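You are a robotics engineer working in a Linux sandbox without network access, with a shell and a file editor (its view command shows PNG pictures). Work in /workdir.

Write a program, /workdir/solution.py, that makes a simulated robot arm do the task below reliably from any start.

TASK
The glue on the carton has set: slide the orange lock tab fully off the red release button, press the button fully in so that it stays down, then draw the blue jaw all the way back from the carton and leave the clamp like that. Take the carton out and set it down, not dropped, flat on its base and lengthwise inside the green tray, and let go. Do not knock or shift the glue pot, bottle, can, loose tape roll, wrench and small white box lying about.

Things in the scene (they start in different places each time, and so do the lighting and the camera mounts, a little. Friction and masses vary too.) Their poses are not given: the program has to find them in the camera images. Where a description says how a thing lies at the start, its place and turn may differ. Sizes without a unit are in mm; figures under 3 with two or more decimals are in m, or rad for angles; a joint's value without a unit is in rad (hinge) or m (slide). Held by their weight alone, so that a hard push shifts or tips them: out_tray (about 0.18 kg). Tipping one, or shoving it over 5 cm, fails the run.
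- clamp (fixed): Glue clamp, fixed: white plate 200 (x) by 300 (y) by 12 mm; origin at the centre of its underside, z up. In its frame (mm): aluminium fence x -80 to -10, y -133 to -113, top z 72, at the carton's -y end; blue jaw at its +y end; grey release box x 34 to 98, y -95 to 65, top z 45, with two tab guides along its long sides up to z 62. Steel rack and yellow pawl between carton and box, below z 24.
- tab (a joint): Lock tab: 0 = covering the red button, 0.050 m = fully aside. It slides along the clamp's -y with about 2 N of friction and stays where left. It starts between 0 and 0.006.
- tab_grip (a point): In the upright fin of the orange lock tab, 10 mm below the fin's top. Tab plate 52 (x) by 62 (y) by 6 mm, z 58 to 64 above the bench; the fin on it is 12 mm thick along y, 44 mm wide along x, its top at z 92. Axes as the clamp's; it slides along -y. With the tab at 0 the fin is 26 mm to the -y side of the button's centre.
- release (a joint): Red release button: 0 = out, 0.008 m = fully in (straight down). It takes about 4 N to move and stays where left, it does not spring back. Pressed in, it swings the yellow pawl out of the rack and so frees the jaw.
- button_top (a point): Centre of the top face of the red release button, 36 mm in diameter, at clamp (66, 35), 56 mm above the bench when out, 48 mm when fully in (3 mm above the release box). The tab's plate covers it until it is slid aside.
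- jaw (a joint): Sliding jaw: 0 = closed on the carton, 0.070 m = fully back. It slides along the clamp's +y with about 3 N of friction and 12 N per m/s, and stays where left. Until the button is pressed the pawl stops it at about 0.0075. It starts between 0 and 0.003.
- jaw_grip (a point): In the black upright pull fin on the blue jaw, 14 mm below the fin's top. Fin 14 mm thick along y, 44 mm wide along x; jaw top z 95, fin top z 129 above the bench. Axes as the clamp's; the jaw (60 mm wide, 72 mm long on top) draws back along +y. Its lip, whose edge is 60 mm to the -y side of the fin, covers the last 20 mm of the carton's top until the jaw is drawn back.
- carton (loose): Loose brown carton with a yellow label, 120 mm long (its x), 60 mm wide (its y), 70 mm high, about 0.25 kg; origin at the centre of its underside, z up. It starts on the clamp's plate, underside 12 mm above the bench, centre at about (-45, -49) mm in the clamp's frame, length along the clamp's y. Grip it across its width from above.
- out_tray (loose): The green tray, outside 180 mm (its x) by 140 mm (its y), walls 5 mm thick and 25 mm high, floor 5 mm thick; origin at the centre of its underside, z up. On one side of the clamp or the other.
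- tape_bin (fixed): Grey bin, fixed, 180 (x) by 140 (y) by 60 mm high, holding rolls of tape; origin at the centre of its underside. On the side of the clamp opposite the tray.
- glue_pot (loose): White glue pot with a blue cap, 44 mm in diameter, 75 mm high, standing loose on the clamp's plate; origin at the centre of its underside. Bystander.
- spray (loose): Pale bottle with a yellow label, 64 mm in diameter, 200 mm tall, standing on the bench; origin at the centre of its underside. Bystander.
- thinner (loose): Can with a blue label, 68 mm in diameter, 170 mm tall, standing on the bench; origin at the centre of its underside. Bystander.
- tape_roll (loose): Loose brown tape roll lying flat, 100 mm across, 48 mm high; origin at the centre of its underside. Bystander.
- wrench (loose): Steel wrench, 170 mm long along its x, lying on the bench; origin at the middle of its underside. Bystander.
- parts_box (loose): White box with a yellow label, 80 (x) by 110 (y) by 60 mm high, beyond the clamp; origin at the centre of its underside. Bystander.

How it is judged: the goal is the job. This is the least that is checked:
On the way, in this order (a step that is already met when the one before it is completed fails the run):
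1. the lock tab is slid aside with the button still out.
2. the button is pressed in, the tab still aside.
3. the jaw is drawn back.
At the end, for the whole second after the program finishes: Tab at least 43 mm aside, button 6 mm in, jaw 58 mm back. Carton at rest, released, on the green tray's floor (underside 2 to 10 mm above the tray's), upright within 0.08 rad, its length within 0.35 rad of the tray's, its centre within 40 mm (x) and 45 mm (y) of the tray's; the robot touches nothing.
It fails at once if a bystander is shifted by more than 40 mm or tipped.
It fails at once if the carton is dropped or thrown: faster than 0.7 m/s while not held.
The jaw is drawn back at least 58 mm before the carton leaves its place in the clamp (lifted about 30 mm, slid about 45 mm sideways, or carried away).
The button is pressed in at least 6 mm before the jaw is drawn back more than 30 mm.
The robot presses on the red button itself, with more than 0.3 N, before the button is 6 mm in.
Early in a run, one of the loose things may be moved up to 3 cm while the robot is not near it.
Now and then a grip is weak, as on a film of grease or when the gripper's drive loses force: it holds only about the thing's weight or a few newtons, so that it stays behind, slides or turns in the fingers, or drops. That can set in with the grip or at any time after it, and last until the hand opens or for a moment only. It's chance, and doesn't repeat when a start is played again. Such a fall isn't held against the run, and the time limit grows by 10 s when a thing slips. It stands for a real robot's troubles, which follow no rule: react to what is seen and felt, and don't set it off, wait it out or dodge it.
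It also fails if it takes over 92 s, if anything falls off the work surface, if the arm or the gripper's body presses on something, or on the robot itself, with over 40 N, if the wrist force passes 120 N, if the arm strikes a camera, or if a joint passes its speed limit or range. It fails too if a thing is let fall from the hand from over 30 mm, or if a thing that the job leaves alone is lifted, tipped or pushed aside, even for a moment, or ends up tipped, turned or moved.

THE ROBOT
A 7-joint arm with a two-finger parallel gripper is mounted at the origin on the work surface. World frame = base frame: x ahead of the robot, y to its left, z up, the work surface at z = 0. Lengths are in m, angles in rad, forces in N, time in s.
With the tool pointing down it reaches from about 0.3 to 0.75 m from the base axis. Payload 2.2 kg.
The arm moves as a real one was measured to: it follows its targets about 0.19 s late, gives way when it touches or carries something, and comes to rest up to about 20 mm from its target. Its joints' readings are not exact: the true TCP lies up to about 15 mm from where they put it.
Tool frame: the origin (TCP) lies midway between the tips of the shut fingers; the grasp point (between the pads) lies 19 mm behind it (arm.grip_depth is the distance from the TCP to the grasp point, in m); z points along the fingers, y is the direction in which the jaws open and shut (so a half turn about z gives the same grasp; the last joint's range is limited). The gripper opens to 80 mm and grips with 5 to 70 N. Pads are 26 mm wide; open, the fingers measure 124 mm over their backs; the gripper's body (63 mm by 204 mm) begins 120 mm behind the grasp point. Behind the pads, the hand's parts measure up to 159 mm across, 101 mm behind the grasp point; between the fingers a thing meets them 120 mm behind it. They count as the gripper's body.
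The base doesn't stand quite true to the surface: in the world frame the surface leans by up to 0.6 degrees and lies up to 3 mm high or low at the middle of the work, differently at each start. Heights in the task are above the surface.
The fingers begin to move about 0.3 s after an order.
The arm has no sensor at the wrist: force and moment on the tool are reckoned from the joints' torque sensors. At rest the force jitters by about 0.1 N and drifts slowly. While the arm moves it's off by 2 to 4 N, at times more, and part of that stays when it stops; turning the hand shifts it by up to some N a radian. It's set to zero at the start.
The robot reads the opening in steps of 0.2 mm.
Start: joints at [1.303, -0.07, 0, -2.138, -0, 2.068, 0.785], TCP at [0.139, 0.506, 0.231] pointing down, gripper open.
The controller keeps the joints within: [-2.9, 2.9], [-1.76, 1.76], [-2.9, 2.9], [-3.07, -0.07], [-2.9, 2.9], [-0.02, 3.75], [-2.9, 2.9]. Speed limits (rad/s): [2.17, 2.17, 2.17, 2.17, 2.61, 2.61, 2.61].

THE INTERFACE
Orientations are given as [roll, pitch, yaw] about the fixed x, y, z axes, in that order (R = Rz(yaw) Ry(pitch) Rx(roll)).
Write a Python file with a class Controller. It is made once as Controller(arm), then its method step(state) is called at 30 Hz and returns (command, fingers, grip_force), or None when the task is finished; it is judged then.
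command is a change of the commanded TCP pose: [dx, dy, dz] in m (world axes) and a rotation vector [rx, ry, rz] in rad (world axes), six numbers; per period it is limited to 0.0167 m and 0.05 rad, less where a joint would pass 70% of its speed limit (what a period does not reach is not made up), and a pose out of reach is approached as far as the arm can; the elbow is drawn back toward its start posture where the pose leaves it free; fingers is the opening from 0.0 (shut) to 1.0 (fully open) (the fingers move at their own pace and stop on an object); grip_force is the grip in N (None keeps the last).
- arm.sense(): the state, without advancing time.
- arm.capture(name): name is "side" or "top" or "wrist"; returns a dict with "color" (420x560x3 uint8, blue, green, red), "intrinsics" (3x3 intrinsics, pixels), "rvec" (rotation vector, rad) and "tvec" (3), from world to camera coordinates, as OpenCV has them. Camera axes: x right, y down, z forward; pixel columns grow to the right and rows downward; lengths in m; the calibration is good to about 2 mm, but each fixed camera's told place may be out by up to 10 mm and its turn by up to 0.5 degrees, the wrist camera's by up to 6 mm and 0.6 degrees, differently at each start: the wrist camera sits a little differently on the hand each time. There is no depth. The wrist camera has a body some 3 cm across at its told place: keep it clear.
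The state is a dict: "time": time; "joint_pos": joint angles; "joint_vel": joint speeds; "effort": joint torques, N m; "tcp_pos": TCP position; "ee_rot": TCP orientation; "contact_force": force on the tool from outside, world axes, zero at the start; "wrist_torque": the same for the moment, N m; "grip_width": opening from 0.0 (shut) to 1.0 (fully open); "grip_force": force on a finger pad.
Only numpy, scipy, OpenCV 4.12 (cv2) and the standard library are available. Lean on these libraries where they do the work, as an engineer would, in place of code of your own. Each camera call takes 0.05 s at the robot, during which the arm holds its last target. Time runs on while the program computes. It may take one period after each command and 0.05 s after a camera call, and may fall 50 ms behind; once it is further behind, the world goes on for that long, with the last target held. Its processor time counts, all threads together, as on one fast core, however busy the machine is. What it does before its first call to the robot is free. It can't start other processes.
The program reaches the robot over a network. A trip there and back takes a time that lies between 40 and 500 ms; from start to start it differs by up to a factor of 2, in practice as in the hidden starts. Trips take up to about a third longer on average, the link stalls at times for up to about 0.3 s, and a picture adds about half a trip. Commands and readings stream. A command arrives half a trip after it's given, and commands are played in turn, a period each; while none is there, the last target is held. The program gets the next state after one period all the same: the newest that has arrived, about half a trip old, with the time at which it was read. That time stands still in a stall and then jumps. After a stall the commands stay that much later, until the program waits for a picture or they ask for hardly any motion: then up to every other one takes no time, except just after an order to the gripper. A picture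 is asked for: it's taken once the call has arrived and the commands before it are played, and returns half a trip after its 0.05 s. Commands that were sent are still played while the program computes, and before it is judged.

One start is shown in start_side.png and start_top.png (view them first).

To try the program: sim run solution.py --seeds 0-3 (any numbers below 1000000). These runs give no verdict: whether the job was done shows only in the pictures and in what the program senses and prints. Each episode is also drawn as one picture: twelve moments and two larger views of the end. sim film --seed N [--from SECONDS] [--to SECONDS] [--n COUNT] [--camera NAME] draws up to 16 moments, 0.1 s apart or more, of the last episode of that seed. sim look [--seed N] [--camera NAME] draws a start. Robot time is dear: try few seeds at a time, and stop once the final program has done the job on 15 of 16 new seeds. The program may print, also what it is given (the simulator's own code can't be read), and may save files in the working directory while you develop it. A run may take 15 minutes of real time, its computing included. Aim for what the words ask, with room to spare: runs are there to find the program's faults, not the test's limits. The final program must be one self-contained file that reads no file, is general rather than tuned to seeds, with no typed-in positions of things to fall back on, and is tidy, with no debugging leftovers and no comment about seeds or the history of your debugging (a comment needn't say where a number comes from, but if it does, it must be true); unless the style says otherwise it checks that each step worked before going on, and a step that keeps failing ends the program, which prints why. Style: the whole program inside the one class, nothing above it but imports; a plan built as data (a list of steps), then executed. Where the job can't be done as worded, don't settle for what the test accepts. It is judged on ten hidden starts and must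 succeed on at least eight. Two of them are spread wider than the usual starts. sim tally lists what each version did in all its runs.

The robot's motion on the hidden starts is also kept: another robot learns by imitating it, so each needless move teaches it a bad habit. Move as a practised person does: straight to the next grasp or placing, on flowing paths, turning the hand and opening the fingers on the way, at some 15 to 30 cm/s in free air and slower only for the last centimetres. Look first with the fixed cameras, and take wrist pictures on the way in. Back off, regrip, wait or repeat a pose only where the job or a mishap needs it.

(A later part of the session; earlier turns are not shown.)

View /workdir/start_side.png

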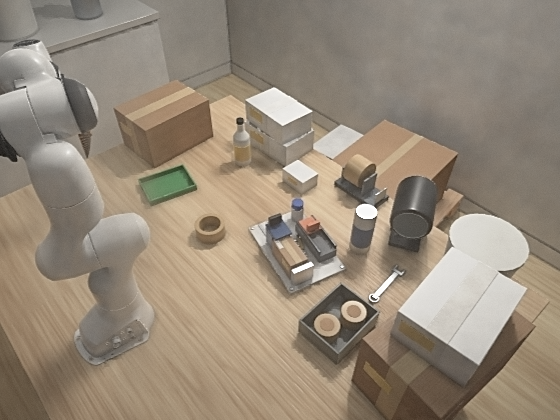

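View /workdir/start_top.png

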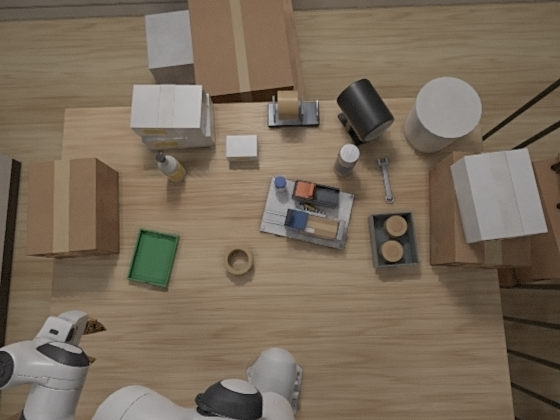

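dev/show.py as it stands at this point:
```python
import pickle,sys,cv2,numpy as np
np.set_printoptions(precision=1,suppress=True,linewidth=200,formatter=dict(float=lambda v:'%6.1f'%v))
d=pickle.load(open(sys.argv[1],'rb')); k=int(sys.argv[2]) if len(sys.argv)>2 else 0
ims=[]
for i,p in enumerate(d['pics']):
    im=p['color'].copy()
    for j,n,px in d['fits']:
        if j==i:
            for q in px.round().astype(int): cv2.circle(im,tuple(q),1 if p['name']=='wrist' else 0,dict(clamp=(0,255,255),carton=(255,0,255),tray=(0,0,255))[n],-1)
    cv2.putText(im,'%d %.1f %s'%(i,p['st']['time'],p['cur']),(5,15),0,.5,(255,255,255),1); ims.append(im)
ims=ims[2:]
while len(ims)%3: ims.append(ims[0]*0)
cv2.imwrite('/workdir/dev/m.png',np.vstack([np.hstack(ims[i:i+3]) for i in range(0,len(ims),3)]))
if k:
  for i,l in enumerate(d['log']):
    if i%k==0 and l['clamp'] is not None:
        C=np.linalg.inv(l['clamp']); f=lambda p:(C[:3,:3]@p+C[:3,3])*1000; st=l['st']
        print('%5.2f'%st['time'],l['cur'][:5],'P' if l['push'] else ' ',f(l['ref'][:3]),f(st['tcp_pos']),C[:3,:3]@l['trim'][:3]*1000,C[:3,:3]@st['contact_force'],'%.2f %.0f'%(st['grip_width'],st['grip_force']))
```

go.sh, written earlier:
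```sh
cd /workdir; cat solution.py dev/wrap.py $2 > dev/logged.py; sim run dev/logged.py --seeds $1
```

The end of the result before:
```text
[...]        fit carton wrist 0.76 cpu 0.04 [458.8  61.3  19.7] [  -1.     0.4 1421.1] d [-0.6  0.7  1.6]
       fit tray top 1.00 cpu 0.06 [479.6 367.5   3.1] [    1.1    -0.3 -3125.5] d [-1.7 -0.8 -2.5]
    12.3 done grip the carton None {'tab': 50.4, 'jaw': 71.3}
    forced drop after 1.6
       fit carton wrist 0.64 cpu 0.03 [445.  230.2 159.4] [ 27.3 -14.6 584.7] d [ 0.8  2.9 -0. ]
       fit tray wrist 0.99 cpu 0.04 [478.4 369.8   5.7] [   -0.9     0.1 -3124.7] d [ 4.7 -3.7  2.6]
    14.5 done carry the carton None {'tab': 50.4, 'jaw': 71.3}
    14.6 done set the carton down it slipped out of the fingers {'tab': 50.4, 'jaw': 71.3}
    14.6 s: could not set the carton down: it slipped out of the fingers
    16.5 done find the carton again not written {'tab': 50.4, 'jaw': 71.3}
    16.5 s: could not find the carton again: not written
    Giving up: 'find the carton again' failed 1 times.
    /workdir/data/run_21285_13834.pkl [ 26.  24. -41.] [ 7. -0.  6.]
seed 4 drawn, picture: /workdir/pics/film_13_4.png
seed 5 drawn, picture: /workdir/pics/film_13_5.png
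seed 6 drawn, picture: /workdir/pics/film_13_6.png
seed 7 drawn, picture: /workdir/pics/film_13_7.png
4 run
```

```bash
cd /workdir; python3 dev/show.py data/run_21282_13830.pkl 4 | sed -n 14,105p; python3 - <<'E'
import pickle,cv2,numpy as np,glob
rows=[]
for f in sorted(glob.glob('data/run_2128*')):
    P=pickle.load(open(f,'rb'))['pics']; rows.append(np.hstack([p['color'] for p in P[-6:-3]]))
cv2.imwrite('dev/n.png',np.vstack(rows))
E
```

View /workdir/dev/n.png

```text
 2.28 reach   [ -38.3  130.1  208.1] [-118.2  170.9  213.0] [   1.1    2.1   -1.4] [   0.6   -0.4    0.3] 1.00 0
 2.42 reach   [  -5.8  113.1  205.9] [ -85.6  155.2  210.5] [   1.0    2.1   -1.5] [  -0.8   -0.5    0.7] 1.00 0
 2.55 reach   [  18.4   98.0  199.5] [ -52.9  139.2  208.7] [   1.0    1.9   -1.4] [  -1.6   -0.4   -0.3] 1.00 0
 2.89 slide   [  24.1   86.0  181.9] [  11.3   97.7  192.8] [   1.0    1.9   -1.2] [   1.8   -2.2   -0.5] 1.00 0
 3.02 slide   [  33.5   76.0  166.8] [  17.7   95.4  188.7] [   1.0    1.8   -1.0] [  -0.8   -0.8    0.0] 1.00 0
 3.16 slide   [  43.4   67.2  151.0] [  26.8   95.3  184.2] [   0.5    1.1   -0.8] [   0.1   -1.0    1.7] 1.00 0
 3.29 slide   [  53.4   58.7  135.0] [  33.7   84.7  171.2] [  -0.1    0.3   -0.6] [  -1.4   -0.8    0.8] 0.92 0
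 3.42 slide   [  62.0   51.3  119.3] [  41.2   72.2  155.5] [  -0.4   -0.1   -0.5] [  -1.0   -1.1   -0.1] 0.76 0
 3.56 slide   [  65.7   47.7  104.7] [  49.5   61.7  139.5] [  -0.4   -0.3   -0.5] [  -0.6   -0.9   -0.2] 0.60 0
 3.68 slide   [  66.0   46.7   91.0] [  57.0   54.2  124.6] [  -0.2   -0.3   -0.3] [  -0.4   -1.1    1.0] 0.44 0
 3.83 slide   [  66.0   46.1   80.6] [  62.9   48.2  107.8] [   0.1   -0.3   -0.2] [  -1.0   -1.5    0.2] 0.27 0
 3.96 slide   [  66.0   43.0   77.1] [  64.7   45.9   94.7] [   0.3   -0.2   -0.3] [  -1.6   -1.5    0.8] 0.10 0
 4.09 slide   [  66.0   34.0   77.0] [  65.3   46.1   85.3] [   0.4   -0.1   -0.3] [  -0.5   -0.9    0.3] 0.01 0
 4.22 slide   [  66.0   22.3   77.0] [  65.3   45.6   77.5] [   0.5   -0.1   -0.2] [  -0.8   -1.0   -1.2] 0.01 0
 4.36 slide   [  66.0   10.4   77.0] [  64.8   42.4   73.7] [   0.7   -0.2    0.1] [  -1.2    0.3    0.9] 0.01 0
 4.49 slide   [  66.0   -1.4   77.0] [  65.5   33.7   72.9] [   0.8   -0.2    0.5] [  -0.5    0.7    0.3] 0.01 0
 4.62 slide P [  66.0  -13.3   77.0] [  66.0   21.6   73.7] [   0.8   -0.2    0.9] [   0.7    1.9   -1.0] 0.01 1
 4.76 slide P [  66.0  -25.1   77.0] [  66.0   12.1   74.3] [   0.8   -0.2    0.9] [   0.3    2.0   -1.7] 0.01 1
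 4.89 slide P [  66.0  -35.3   77.0] [  66.0    1.4   74.6] [   0.8   -0.2    0.9] [  -1.0    1.6   -2.9] 0.01 1
 5.03 slide P [  66.0  -42.2   77.0] [  66.1  -10.8   74.8] [   0.8   -0.2    0.9] [   0.6    3.6   -1.6] 0.01 1
 5.16 slide P [  66.0  -47.5   77.0] [  66.2  -20.6   74.8] [   0.8   -0.2    0.9] [   0.2    7.3   -1.7] 0.01 4
 5.56 press   [  65.4  -20.7   71.7] [  65.3  -21.4   71.8] [   0.8   -0.2    0.8] [   1.9    9.8   -3.8] 0.01 6
 5.69 press   [  65.4  -15.0   72.4] [  65.3  -21.3   71.8] [   0.8   -0.2    0.8] [   2.1    7.6   -3.4] 0.01 5
 5.83 press   [  65.6   -1.8   74.1] [  65.1  -20.4   71.8] [   0.8   -0.2    0.8] [   0.3   -2.2   -0.1] 0.01 0
 5.96 press   [  65.7   13.7   76.1] [  64.7  -18.3   72.4] [   0.9   -0.1    0.8] [  -0.1   -0.9   -0.1] 0.01 0
 6.09 press   [  65.9   28.0   77.3] [  64.7   -9.4   74.8] [   1.0   -0.1    0.7] [  -0.5   -2.0   -0.6] 0.01 0
 6.22 press   [  66.0   35.8   74.2] [  66.5    6.2   76.7] [   1.0   -0.1    0.4] [  -0.7   -1.6    0.2] 0.01 0
 6.36 press   [  66.0   37.0   67.0] [  67.0   23.0   77.3] [   0.8   -0.1    0.3] [   0.4   -0.8    0.6] 0.01 0
 6.49 press   [  66.0   37.0   59.0] [  67.4   35.6   75.9] [   0.7   -0.1    0.3] [   1.1    0.2    0.5] 0.01 0
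 6.62 press   [  66.0   37.0   51.0] [  66.5   38.9   70.2] [   0.5   -0.4    0.2] [  -0.3   -1.3   -0.6] 0.01 0
 6.76 press P [  66.0   37.0   43.0] [  66.8   38.4   62.3] [   0.5   -0.5    0.2] [   0.4   -1.1    0.8] 0.01 0
 6.89 press P [  66.0   37.0   35.4] [  67.6   37.8   53.8] [   0.5   -0.5    0.2] [  -3.2   -0.2    3.8] 0.01 2
 7.03 press P [  66.0   37.0   29.1] [  67.5   38.0   48.8] [   0.5   -0.5    0.2] [  -2.7   -1.0    3.3] 0.01 2
 7.16 draw    [  67.6   38.0   47.8] [  67.7   38.1   47.1] [   0.5   -0.5    0.2] [  -6.5   -3.1   12.5] 0.01 6
 7.29 draw    [  66.8   36.9   55.6] [  67.7   38.1   47.0] [   0.5   -0.5    0.3] [  -8.4   -3.5   15.0] 0.01 8
 7.42 draw    [  64.1   34.3   72.9] [  68.1   38.2   47.9] [   0.4   -0.5    0.2] [  -1.9   -1.9    1.7] 0.01 1
 7.56 draw    [  54.9   30.0   89.3] [  67.9   37.9   49.9] [   0.3   -0.5    0.2] [  -0.3   -0.9   -1.8] 0.01 0
 7.69 draw    [  39.3   24.4  101.7] [  65.9   36.1   59.9] [   0.4   -0.5    0.2] [  -1.1   -1.9   -1.1] 0.01 0
 7.83 draw    [  21.8   19.0  111.8] [  60.3   32.6   77.9] [   0.5   -0.5    0.3] [   0.3   -0.7   -1.9] 0.01 0
 7.96 draw    [   2.5   15.9  115.9] [  47.6   26.7   95.7] [   0.6   -0.4    0.5] [   0.3   -0.2   -1.0] 0.01 0
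 8.09 draw    [ -18.4   14.9  114.7] [  30.6   20.4  109.3] [   0.5   -0.3    0.3] [   0.1    0.3    0.9] 0.01 0
 8.22 draw    [ -36.5   16.3  112.8] [  11.6   15.7  117.1] [   0.3   -0.2    0.1] [   0.7   -2.0    0.3] 0.01 0
 8.36 draw    [ -44.3   24.3  111.8] [  -9.3   14.1  117.8] [   0.3   -0.0   -0.2] [   1.6   -1.7    0.3] 0.01 0
 8.49 draw    [ -45.0   37.0  111.5] [ -29.2   15.1  114.7] [   0.4    0.0   -0.4] [   0.8   -0.6   -0.5] 0.01 0
 8.62 draw    [ -45.0   50.2  111.2] [ -40.6   20.4  112.4] [   0.3   -0.1   -0.5] [   0.6   -1.5    0.3] 0.01 0
 8.76 draw    [ -45.0   63.4  110.9] [ -44.2   30.6  112.0] [   0.1   -0.1   -0.5] [  -1.1   -1.7    0.2] 0.01 0
 8.89 draw  P [ -45.0   76.5  110.6] [ -44.4   39.3  111.9] [   0.1   -0.1   -0.5] [  -0.3   -5.8    2.0] 0.01 2
 9.03 draw  P [ -45.0   89.7  110.3] [ -44.4   48.0  111.9] [   0.1   -0.1   -0.5] [  -1.5   -5.1    2.3] 0.01 2
 9.16 draw  P [ -45.0  102.8  110.0] [ -44.4   59.8  112.0] [   0.1   -0.1   -0.5] [  -0.5   -5.2    3.3] 0.01 2
 9.29 draw  P [ -45.0  114.0  109.7] [ -44.4   73.2  112.1] [   0.1   -0.1   -0.5] [  -0.6   -5.6    3.1] 0.01 2
 9.43 draw  P [ -45.0  121.2  109.5] [ -44.3   86.7  112.1] [   0.1   -0.1   -0.5] [  -0.4   -5.7    2.5] 0.01 2
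 9.56 draw  P [ -45.0  126.5  109.4] [ -44.2   99.4  111.9] [   0.1   -0.1   -0.5] [  -0.8   -5.0    2.4] 0.01 2
 9.69 grip    [ -44.1  103.4  111.5] [ -44.1  103.4  111.5] [   0.1   -0.1   -0.5] [  -0.2   -8.6    4.7] 0.01 4
 9.82 grip    [ -44.1  100.2  111.7] [ -44.2  103.5  111.6] [   0.2   -0.1   -0.5] [  -0.5   -9.3    4.1] 0.01 5
 9.96 grip    [ -44.3   86.5  112.5] [ -43.8  102.6  111.6] [   0.1   -0.1   -0.5] [   1.1   -0.8   -0.6] 0.01 0
10.09 grip    [ -44.5   65.5  113.6] [ -43.0  101.0  111.0] [   0.0   -0.1   -0.5] [   1.3    0.3   -0.4] 0.01 0
10.22 grip    [ -44.7   43.9  114.8] [ -42.0   93.9  109.3] [  -0.2   -0.1   -0.2] [   0.8    1.2   -0.6] 0.11 0
10.36 grip    [ -45.0   22.3  115.9] [ -42.7   75.0  109.4] [  -0.5   -0.1    0.2] [   0.5   -0.2   -0.3] 0.27 0
10.49 grip    [ -45.2    0.6  117.1] [ -43.3   51.2  112.0] [  -0.7   -0.0    0.6] [   0.1    1.3   -1.0] 0.44 0
10.62 grip    [ -45.4  -21.0  118.3] [ -44.0   27.9  115.1] [  -0.8   -0.1    0.8] [  -0.0   -0.3   -0.2] 0.60 0
10.76 grip    [ -45.6  -39.4  119.3] [ -45.1    6.4  117.3] [  -0.8   -0.1    0.8] [  -0.1   -0.2    1.2] 0.77 0
11.10 grip    [ -47.0  -46.2  120.8] [ -48.3  -40.2  122.6] [  -0.7   -0.1    0.6] [   0.9   -1.5   -0.3] 1.00 0
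11.23 grip    [ -47.8  -47.6  114.3] [ -49.1  -43.2  123.1] [  -0.4   -0.1    0.4] [   1.0   -0.5   -0.3] 1.00 0
11.37 grip    [ -48.8  -48.5  102.1] [ -49.4  -44.2  122.5] [  -0.1   -0.1    0.2] [   1.2   -0.3   -1.1] 1.00 0
11.50 grip    [ -49.2  -48.9   88.9] [ -49.9  -46.6  119.7] [   0.3   -0.1    0.2] [  -0.6   -1.3    0.4] 1.00 0
11.63 grip    [ -49.2  -49.1   75.6] [ -50.0  -48.4  110.3] [   0.6   -0.1    0.1] [  -0.1   -0.2    1.8] 1.00 0
11.77 grip    [ -49.2  -49.2   62.4] [ -50.2  -49.4   96.0] [   0.7   -0.0    0.1] [  -1.7   -1.5   -0.1] 1.00 0
11.90 grip    [ -49.2  -49.3   51.1] [ -49.9  -49.9   80.9] [   0.9    0.1    0.1] [   0.4   -0.5    0.1] 1.00 0
12.03 grip    [ -49.2  -49.4   46.2] [ -49.6  -49.5   66.8] [   0.9    0.2    0.1] [   0.6   -1.5   -0.3] 1.00 0
12.17 grip    [ -49.2  -49.4   45.8] [ -49.3  -49.0   54.1] [   0.9    0.2    0.2] [   0.0   -0.8   -0.2] 1.00 0
12.51 grip    [ -49.2  -49.4   45.8] [ -49.4  -48.9   42.2] [   1.0    0.1    0.3] [   0.0   -0.8   -0.2] 0.89 0
12.64 carry   [ -49.2  -49.4   45.8] [ -49.2  -48.9   42.3] [   1.0    0.0    0.7] [  -0.3   -0.9    0.4] 0.72 38
12.78 carry   [ -49.2  -49.3   49.0] [ -49.2  -48.9   42.3] [   1.0   -0.0    1.2] [  -0.1   -1.3    0.6] 0.72 40
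12.91 carry   [ -49.2  -49.2   62.8] [ -49.2  -48.9   42.3] [   0.9   -0.1    1.7] [  -0.1   -1.2    0.5] 0.72 40
13.04 carry   [ -49.2  -48.9   83.9] [ -49.0  -48.8   42.7] [   0.9   -0.1    2.1] [  -0.2   -1.3   -2.6] 0.72 40
13.18 carry   [ -49.2  -48.6  105.7] [ -50.4  -49.4   49.1] [   1.0   -0.2    2.2] [  -0.2   -1.4   -3.7] 0.72 40
13.31 carry   [ -49.6  -49.5  126.8] [ -49.7  -49.1   67.3] [   1.1   -0.2    2.2] [   1.5   -1.0   -3.6] 0.72 40
13.44 carry   [ -54.8  -62.0  140.7] [ -47.8  -47.8   92.3] [   1.0   -0.2    2.3] [   0.3   -1.2   -2.6] 0.72 40
13.57 carry   [ -67.0  -91.4  144.3] [ -47.7  -47.2  117.0] [   0.8   -0.4    2.2] [   0.6    0.5   -1.9] 0.72 40
13.71 carry   [ -81.1 -125.9  144.8] [ -51.2  -53.7  136.2] [   0.7   -0.5    2.2] [   0.7    2.1   -2.2] 0.72 40
13.84 carry   [ -94.7 -160.7  145.3] [ -59.4  -75.5  145.4] [   0.6   -0.6    2.0] [   2.1    0.1   -0.5] 0.72 40
13.97 carry   [-106.8 -196.0  145.7] [ -74.8 -112.6  146.1] [   0.5   -0.6    1.8] [   0.3   -0.4   -1.2] 0.72 40
14.11 carry   [-116.5 -232.0  146.1] [ -90.5 -152.1  145.2] [   0.4   -0.6    1.7] [   0.5   -1.0   -2.2] 0.72 40
14.24 carry   [-123.0 -268.6  145.3] [-104.8 -188.1  145.0] [   0.4   -0.6    1.8] [   1.2   -0.2   -4.0] 0.72 40
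14.38 carry   [-126.1 -305.3  140.7] [-116.5 -222.0  145.6] [   0.6   -0.6    1.8] [   1.2    0.4   -2.0] 0.72 40
14.51 carry   [-126.2 -342.0  133.9] [-123.9 -256.3  146.9] [   1.0   -0.6    1.8] [   1.3    0.3    0.2] 0.83 0
14.64 find    [-124.1 -376.9  127.8] [-128.5 -291.0  146.7] [   1.3   -0.6    1.4] [   1.0    0.0    0.3] 0.97 0
14.78 find    [-122.3 -393.8  128.3] [-130.6 -326.7  142.8] [   1.9   -0.6    0.8] [   0.2   -0.5    0.1] 1.00 0
14.91 find    [-122.3 -384.6  137.8] [-127.9 -362.7  137.4] [   2.3   -0.4   -0.1] [   1.9   -2.0    0.4] 1.00 0
15.04 find    [-122.9 -367.5  150.1] [-124.8 -389.9  131.7] [   2.6   -0.3   -0.6] [   1.9   -2.2    0.3] 1.00 0
15.18 find    [-123.4 -350.3  162.4] [-123.4 -395.3  131.5] [   2.8   -0.0   -0.8] [   1.5   -2.0   -1.0] 1.00 0
15.31 find    [-124.0 -333.1  174.7] [-121.3 -378.7  140.3] [   2.8   -0.1   -0.8] [   2.4   -1.0   -0.9] 1.00 0
```

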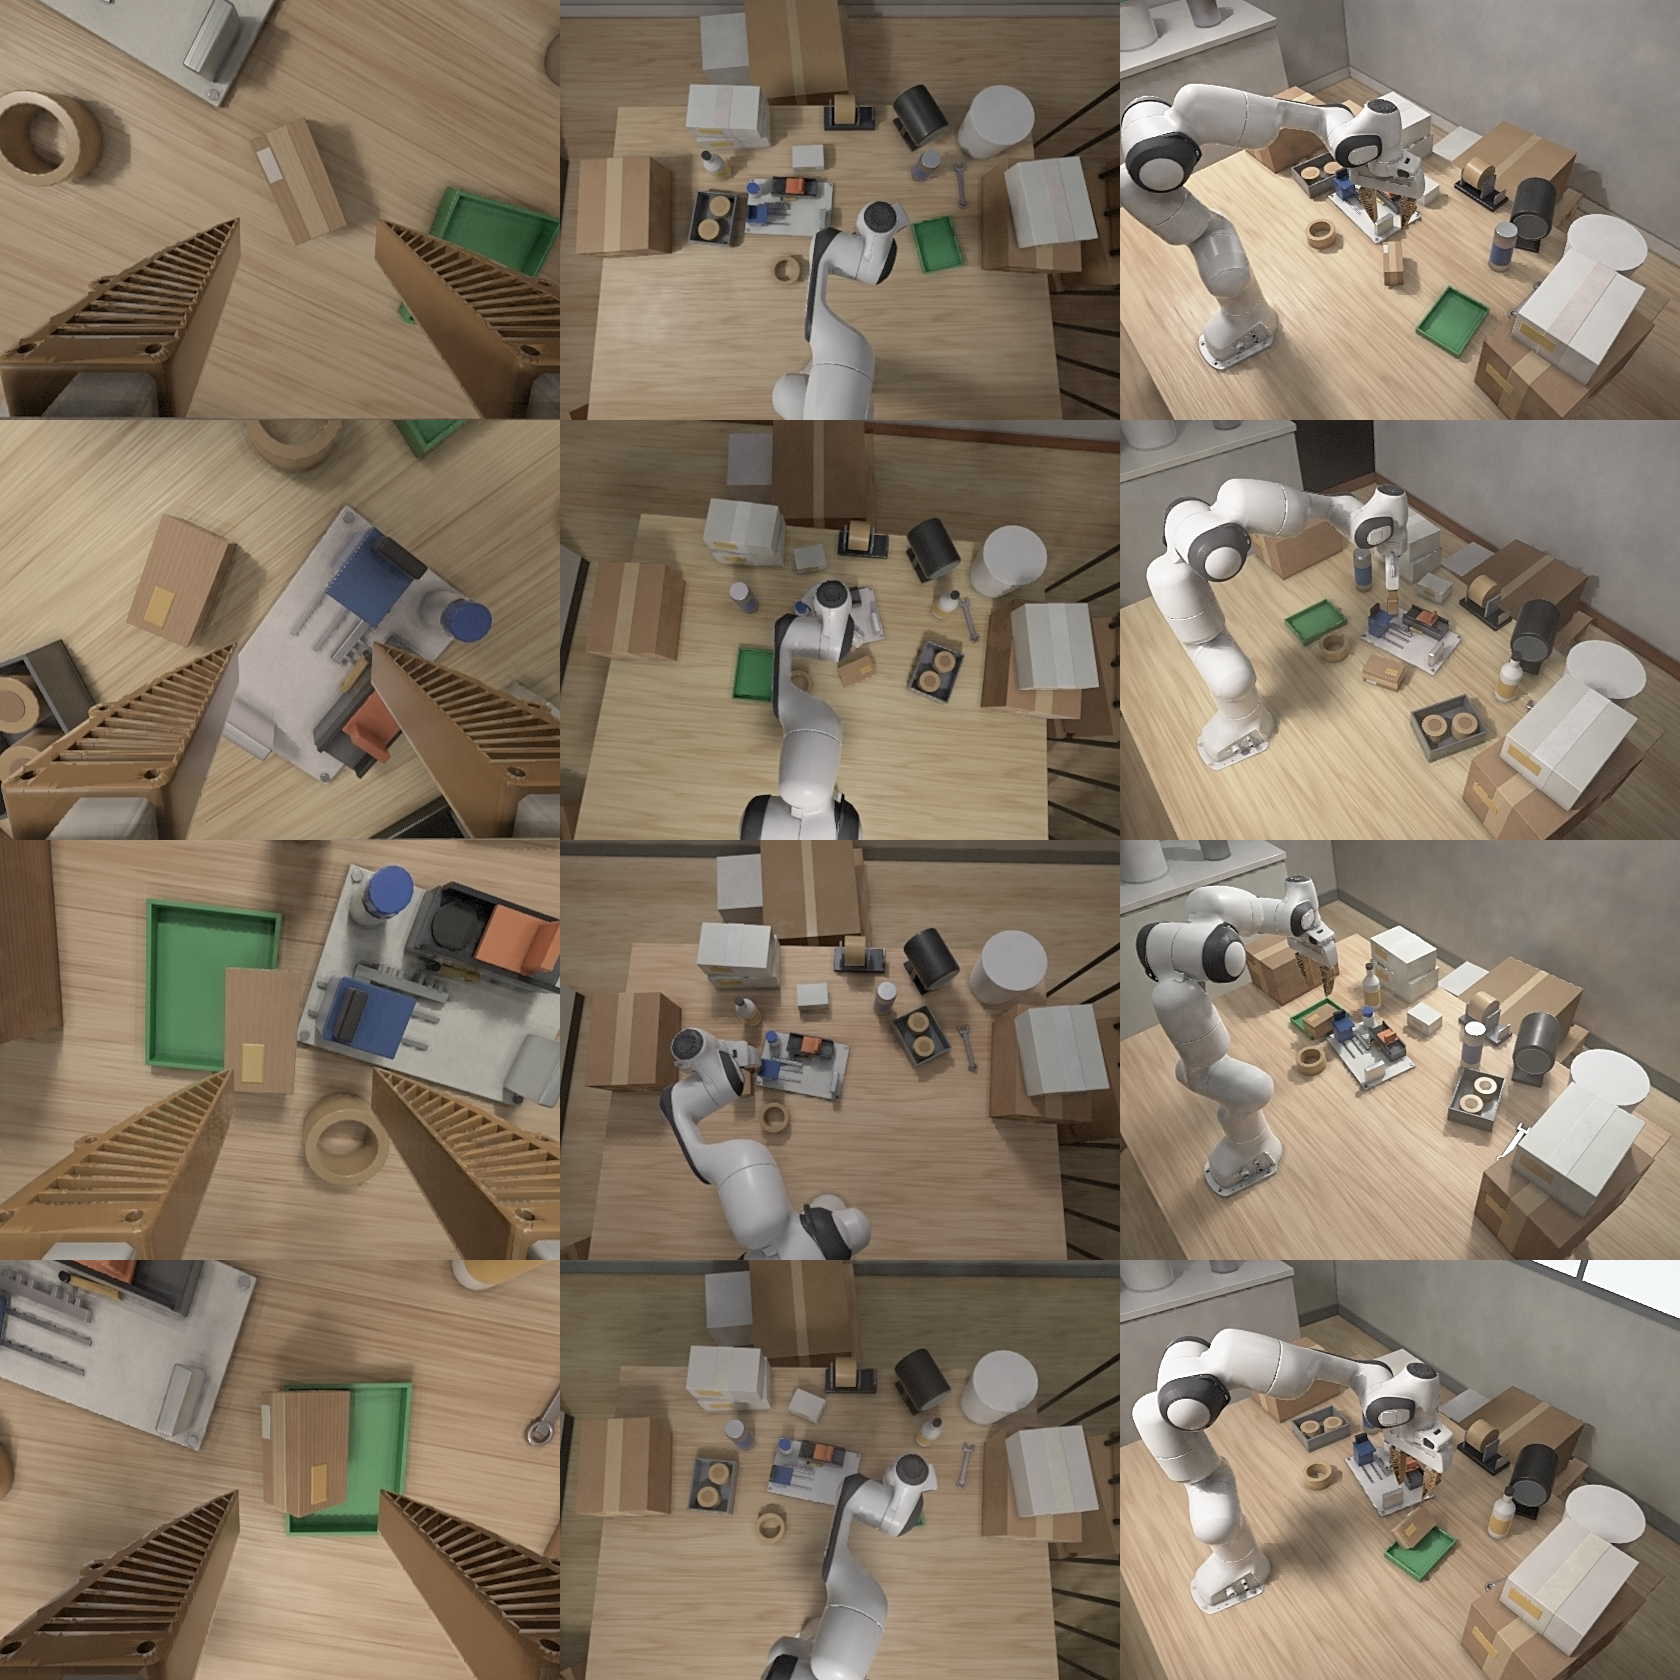

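```bash
cd /workdir; bash dev/go.sh 20-31 > dev/out.txt 2>&1; grep -E "^seed .*ran|fail|peaks|could not|pkl|is in the tray" dev/out.txt | cut -c1-170 | sed 's/peaks (.*limit)://'
```

```text
seed 20: ran (19.36 s, 0.12 s of it while the program computed)
   {'wrist_N': 15.47, 'joint_speed': 0.25}
    17.6 s: the clamp is open and the carton is in the tray.
    /workdir/data/run_21402_17931.pkl [ 35.  28. -27.] [7. 7. 4.]
seed 21: ran (19.42 s, 0.19 s of it while the program computed)
   {'wrist_N': 17.43, 'joint_speed': 0.31}
    17.5 s: the clamp is open and the carton is in the tray.
    /workdir/data/run_21400_17930.pkl [ 32.   9. -42.] [ -1. -10.   1.]
seed 22: ran (17.38 s, 0.17 s of it while the program computed)
   {'wrist_N': 13.4, 'joint_speed': 0.43}
    13.5 s: could not carry the carton: it slipped out of the fingers
    15.2 s: could not find the carton again: not written
    Giving up: 'find the carton again' failed 1 times.
    /workdir/data/run_21416_17932.pkl [ 21.  15. -40.] [13.  0.  0.]
seed 23: ran (20.27 s, 0.13 s of it while the program computed)
   {'wrist_N': 24.41, 'joint_speed': 0.34}
    18.3 s: the clamp is open and the carton is in the tray.
    /workdir/data/run_21404_17933.pkl [ 35.  20. -40.] [5. 7. 5.]
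seed 24: ran (18.97 s, 0.18 s of it while the program computed)
   {'wrist_N': 18.46, 'joint_speed': 0.41}
    17.2 s: the clamp is open and the carton is in the tray.
    /workdir/data/run_21451_19336.pkl [ 19.  35. -34.] [ 16. -16.   4.]
seed 25: ran (19.86 s, 0.05 s of it while the program computed)
   {'wrist_N': 16.55, 'joint_speed': 0.65}
    17.8 s: the clamp is open and the carton is in the tray.
    /workdir/data/run_21453_19404.pkl [ 23.  13. -29.] [20.  0.  3.]
seed 26: ran (20.17 s, 0.2 s of it while the program computed)
   {'wrist_N': 16.0, 'joint_speed': 0.45}
    18.2 s: the clamp is open and the carton is in the tray.
    /workdir/data/run_21465_19425.pkl [ 36.  20. -27.] [24. -5. -2.]
   {'wrist_N': 26.78, 'joint_speed': 0.33}
seed 28: ran (9.43 s, 0.12 s of it while the program computed)
   {'wrist_N': 23.08, 'joint_speed': 0.3}
    6.3 s: could not press the button: the fingertips stopped 5 mm short
    7.6 s: could not press the button: the fingertips stopped 5 mm short
    Giving up: 'press the button' failed 1 times.
    /workdir/data/run_21479_21285.pkl [ 20.  21. -30.] [ 14. -12.   3.]
seed 29: ran (19.38 s, 0.32 s of it while the program computed)
   {'wrist_N': 16.79, 'joint_speed': 0.27}
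    17.6 s: the clamp is open and the carton is in the tray.
    /workdir/data/run_21512_21288.pkl [ 35.  13. -27.] [14. -1.  2.]
seed 30: ran (19.12 s, 0.15 s of it while the program computed)
   {'wrist_N': 13.63, 'joint_speed': 0.3}
    17.3 s: the clamp is open and the carton is in the tray.
    /workdir/data/run_21514_21521.pkl [ 22.  24. -29.] [17. -1.  1.]
seed 31: ran (19.77 s, 0.12 s of it while the program computed)
   {'wrist_N': 17.7, 'joint_speed': 0.31}
    18.0 s: the clamp is open and the carton is in the tray.
    /workdir/data/run_21517_21793.pkl [ 31.  35. -35.] [-9. -5.  4.]
```

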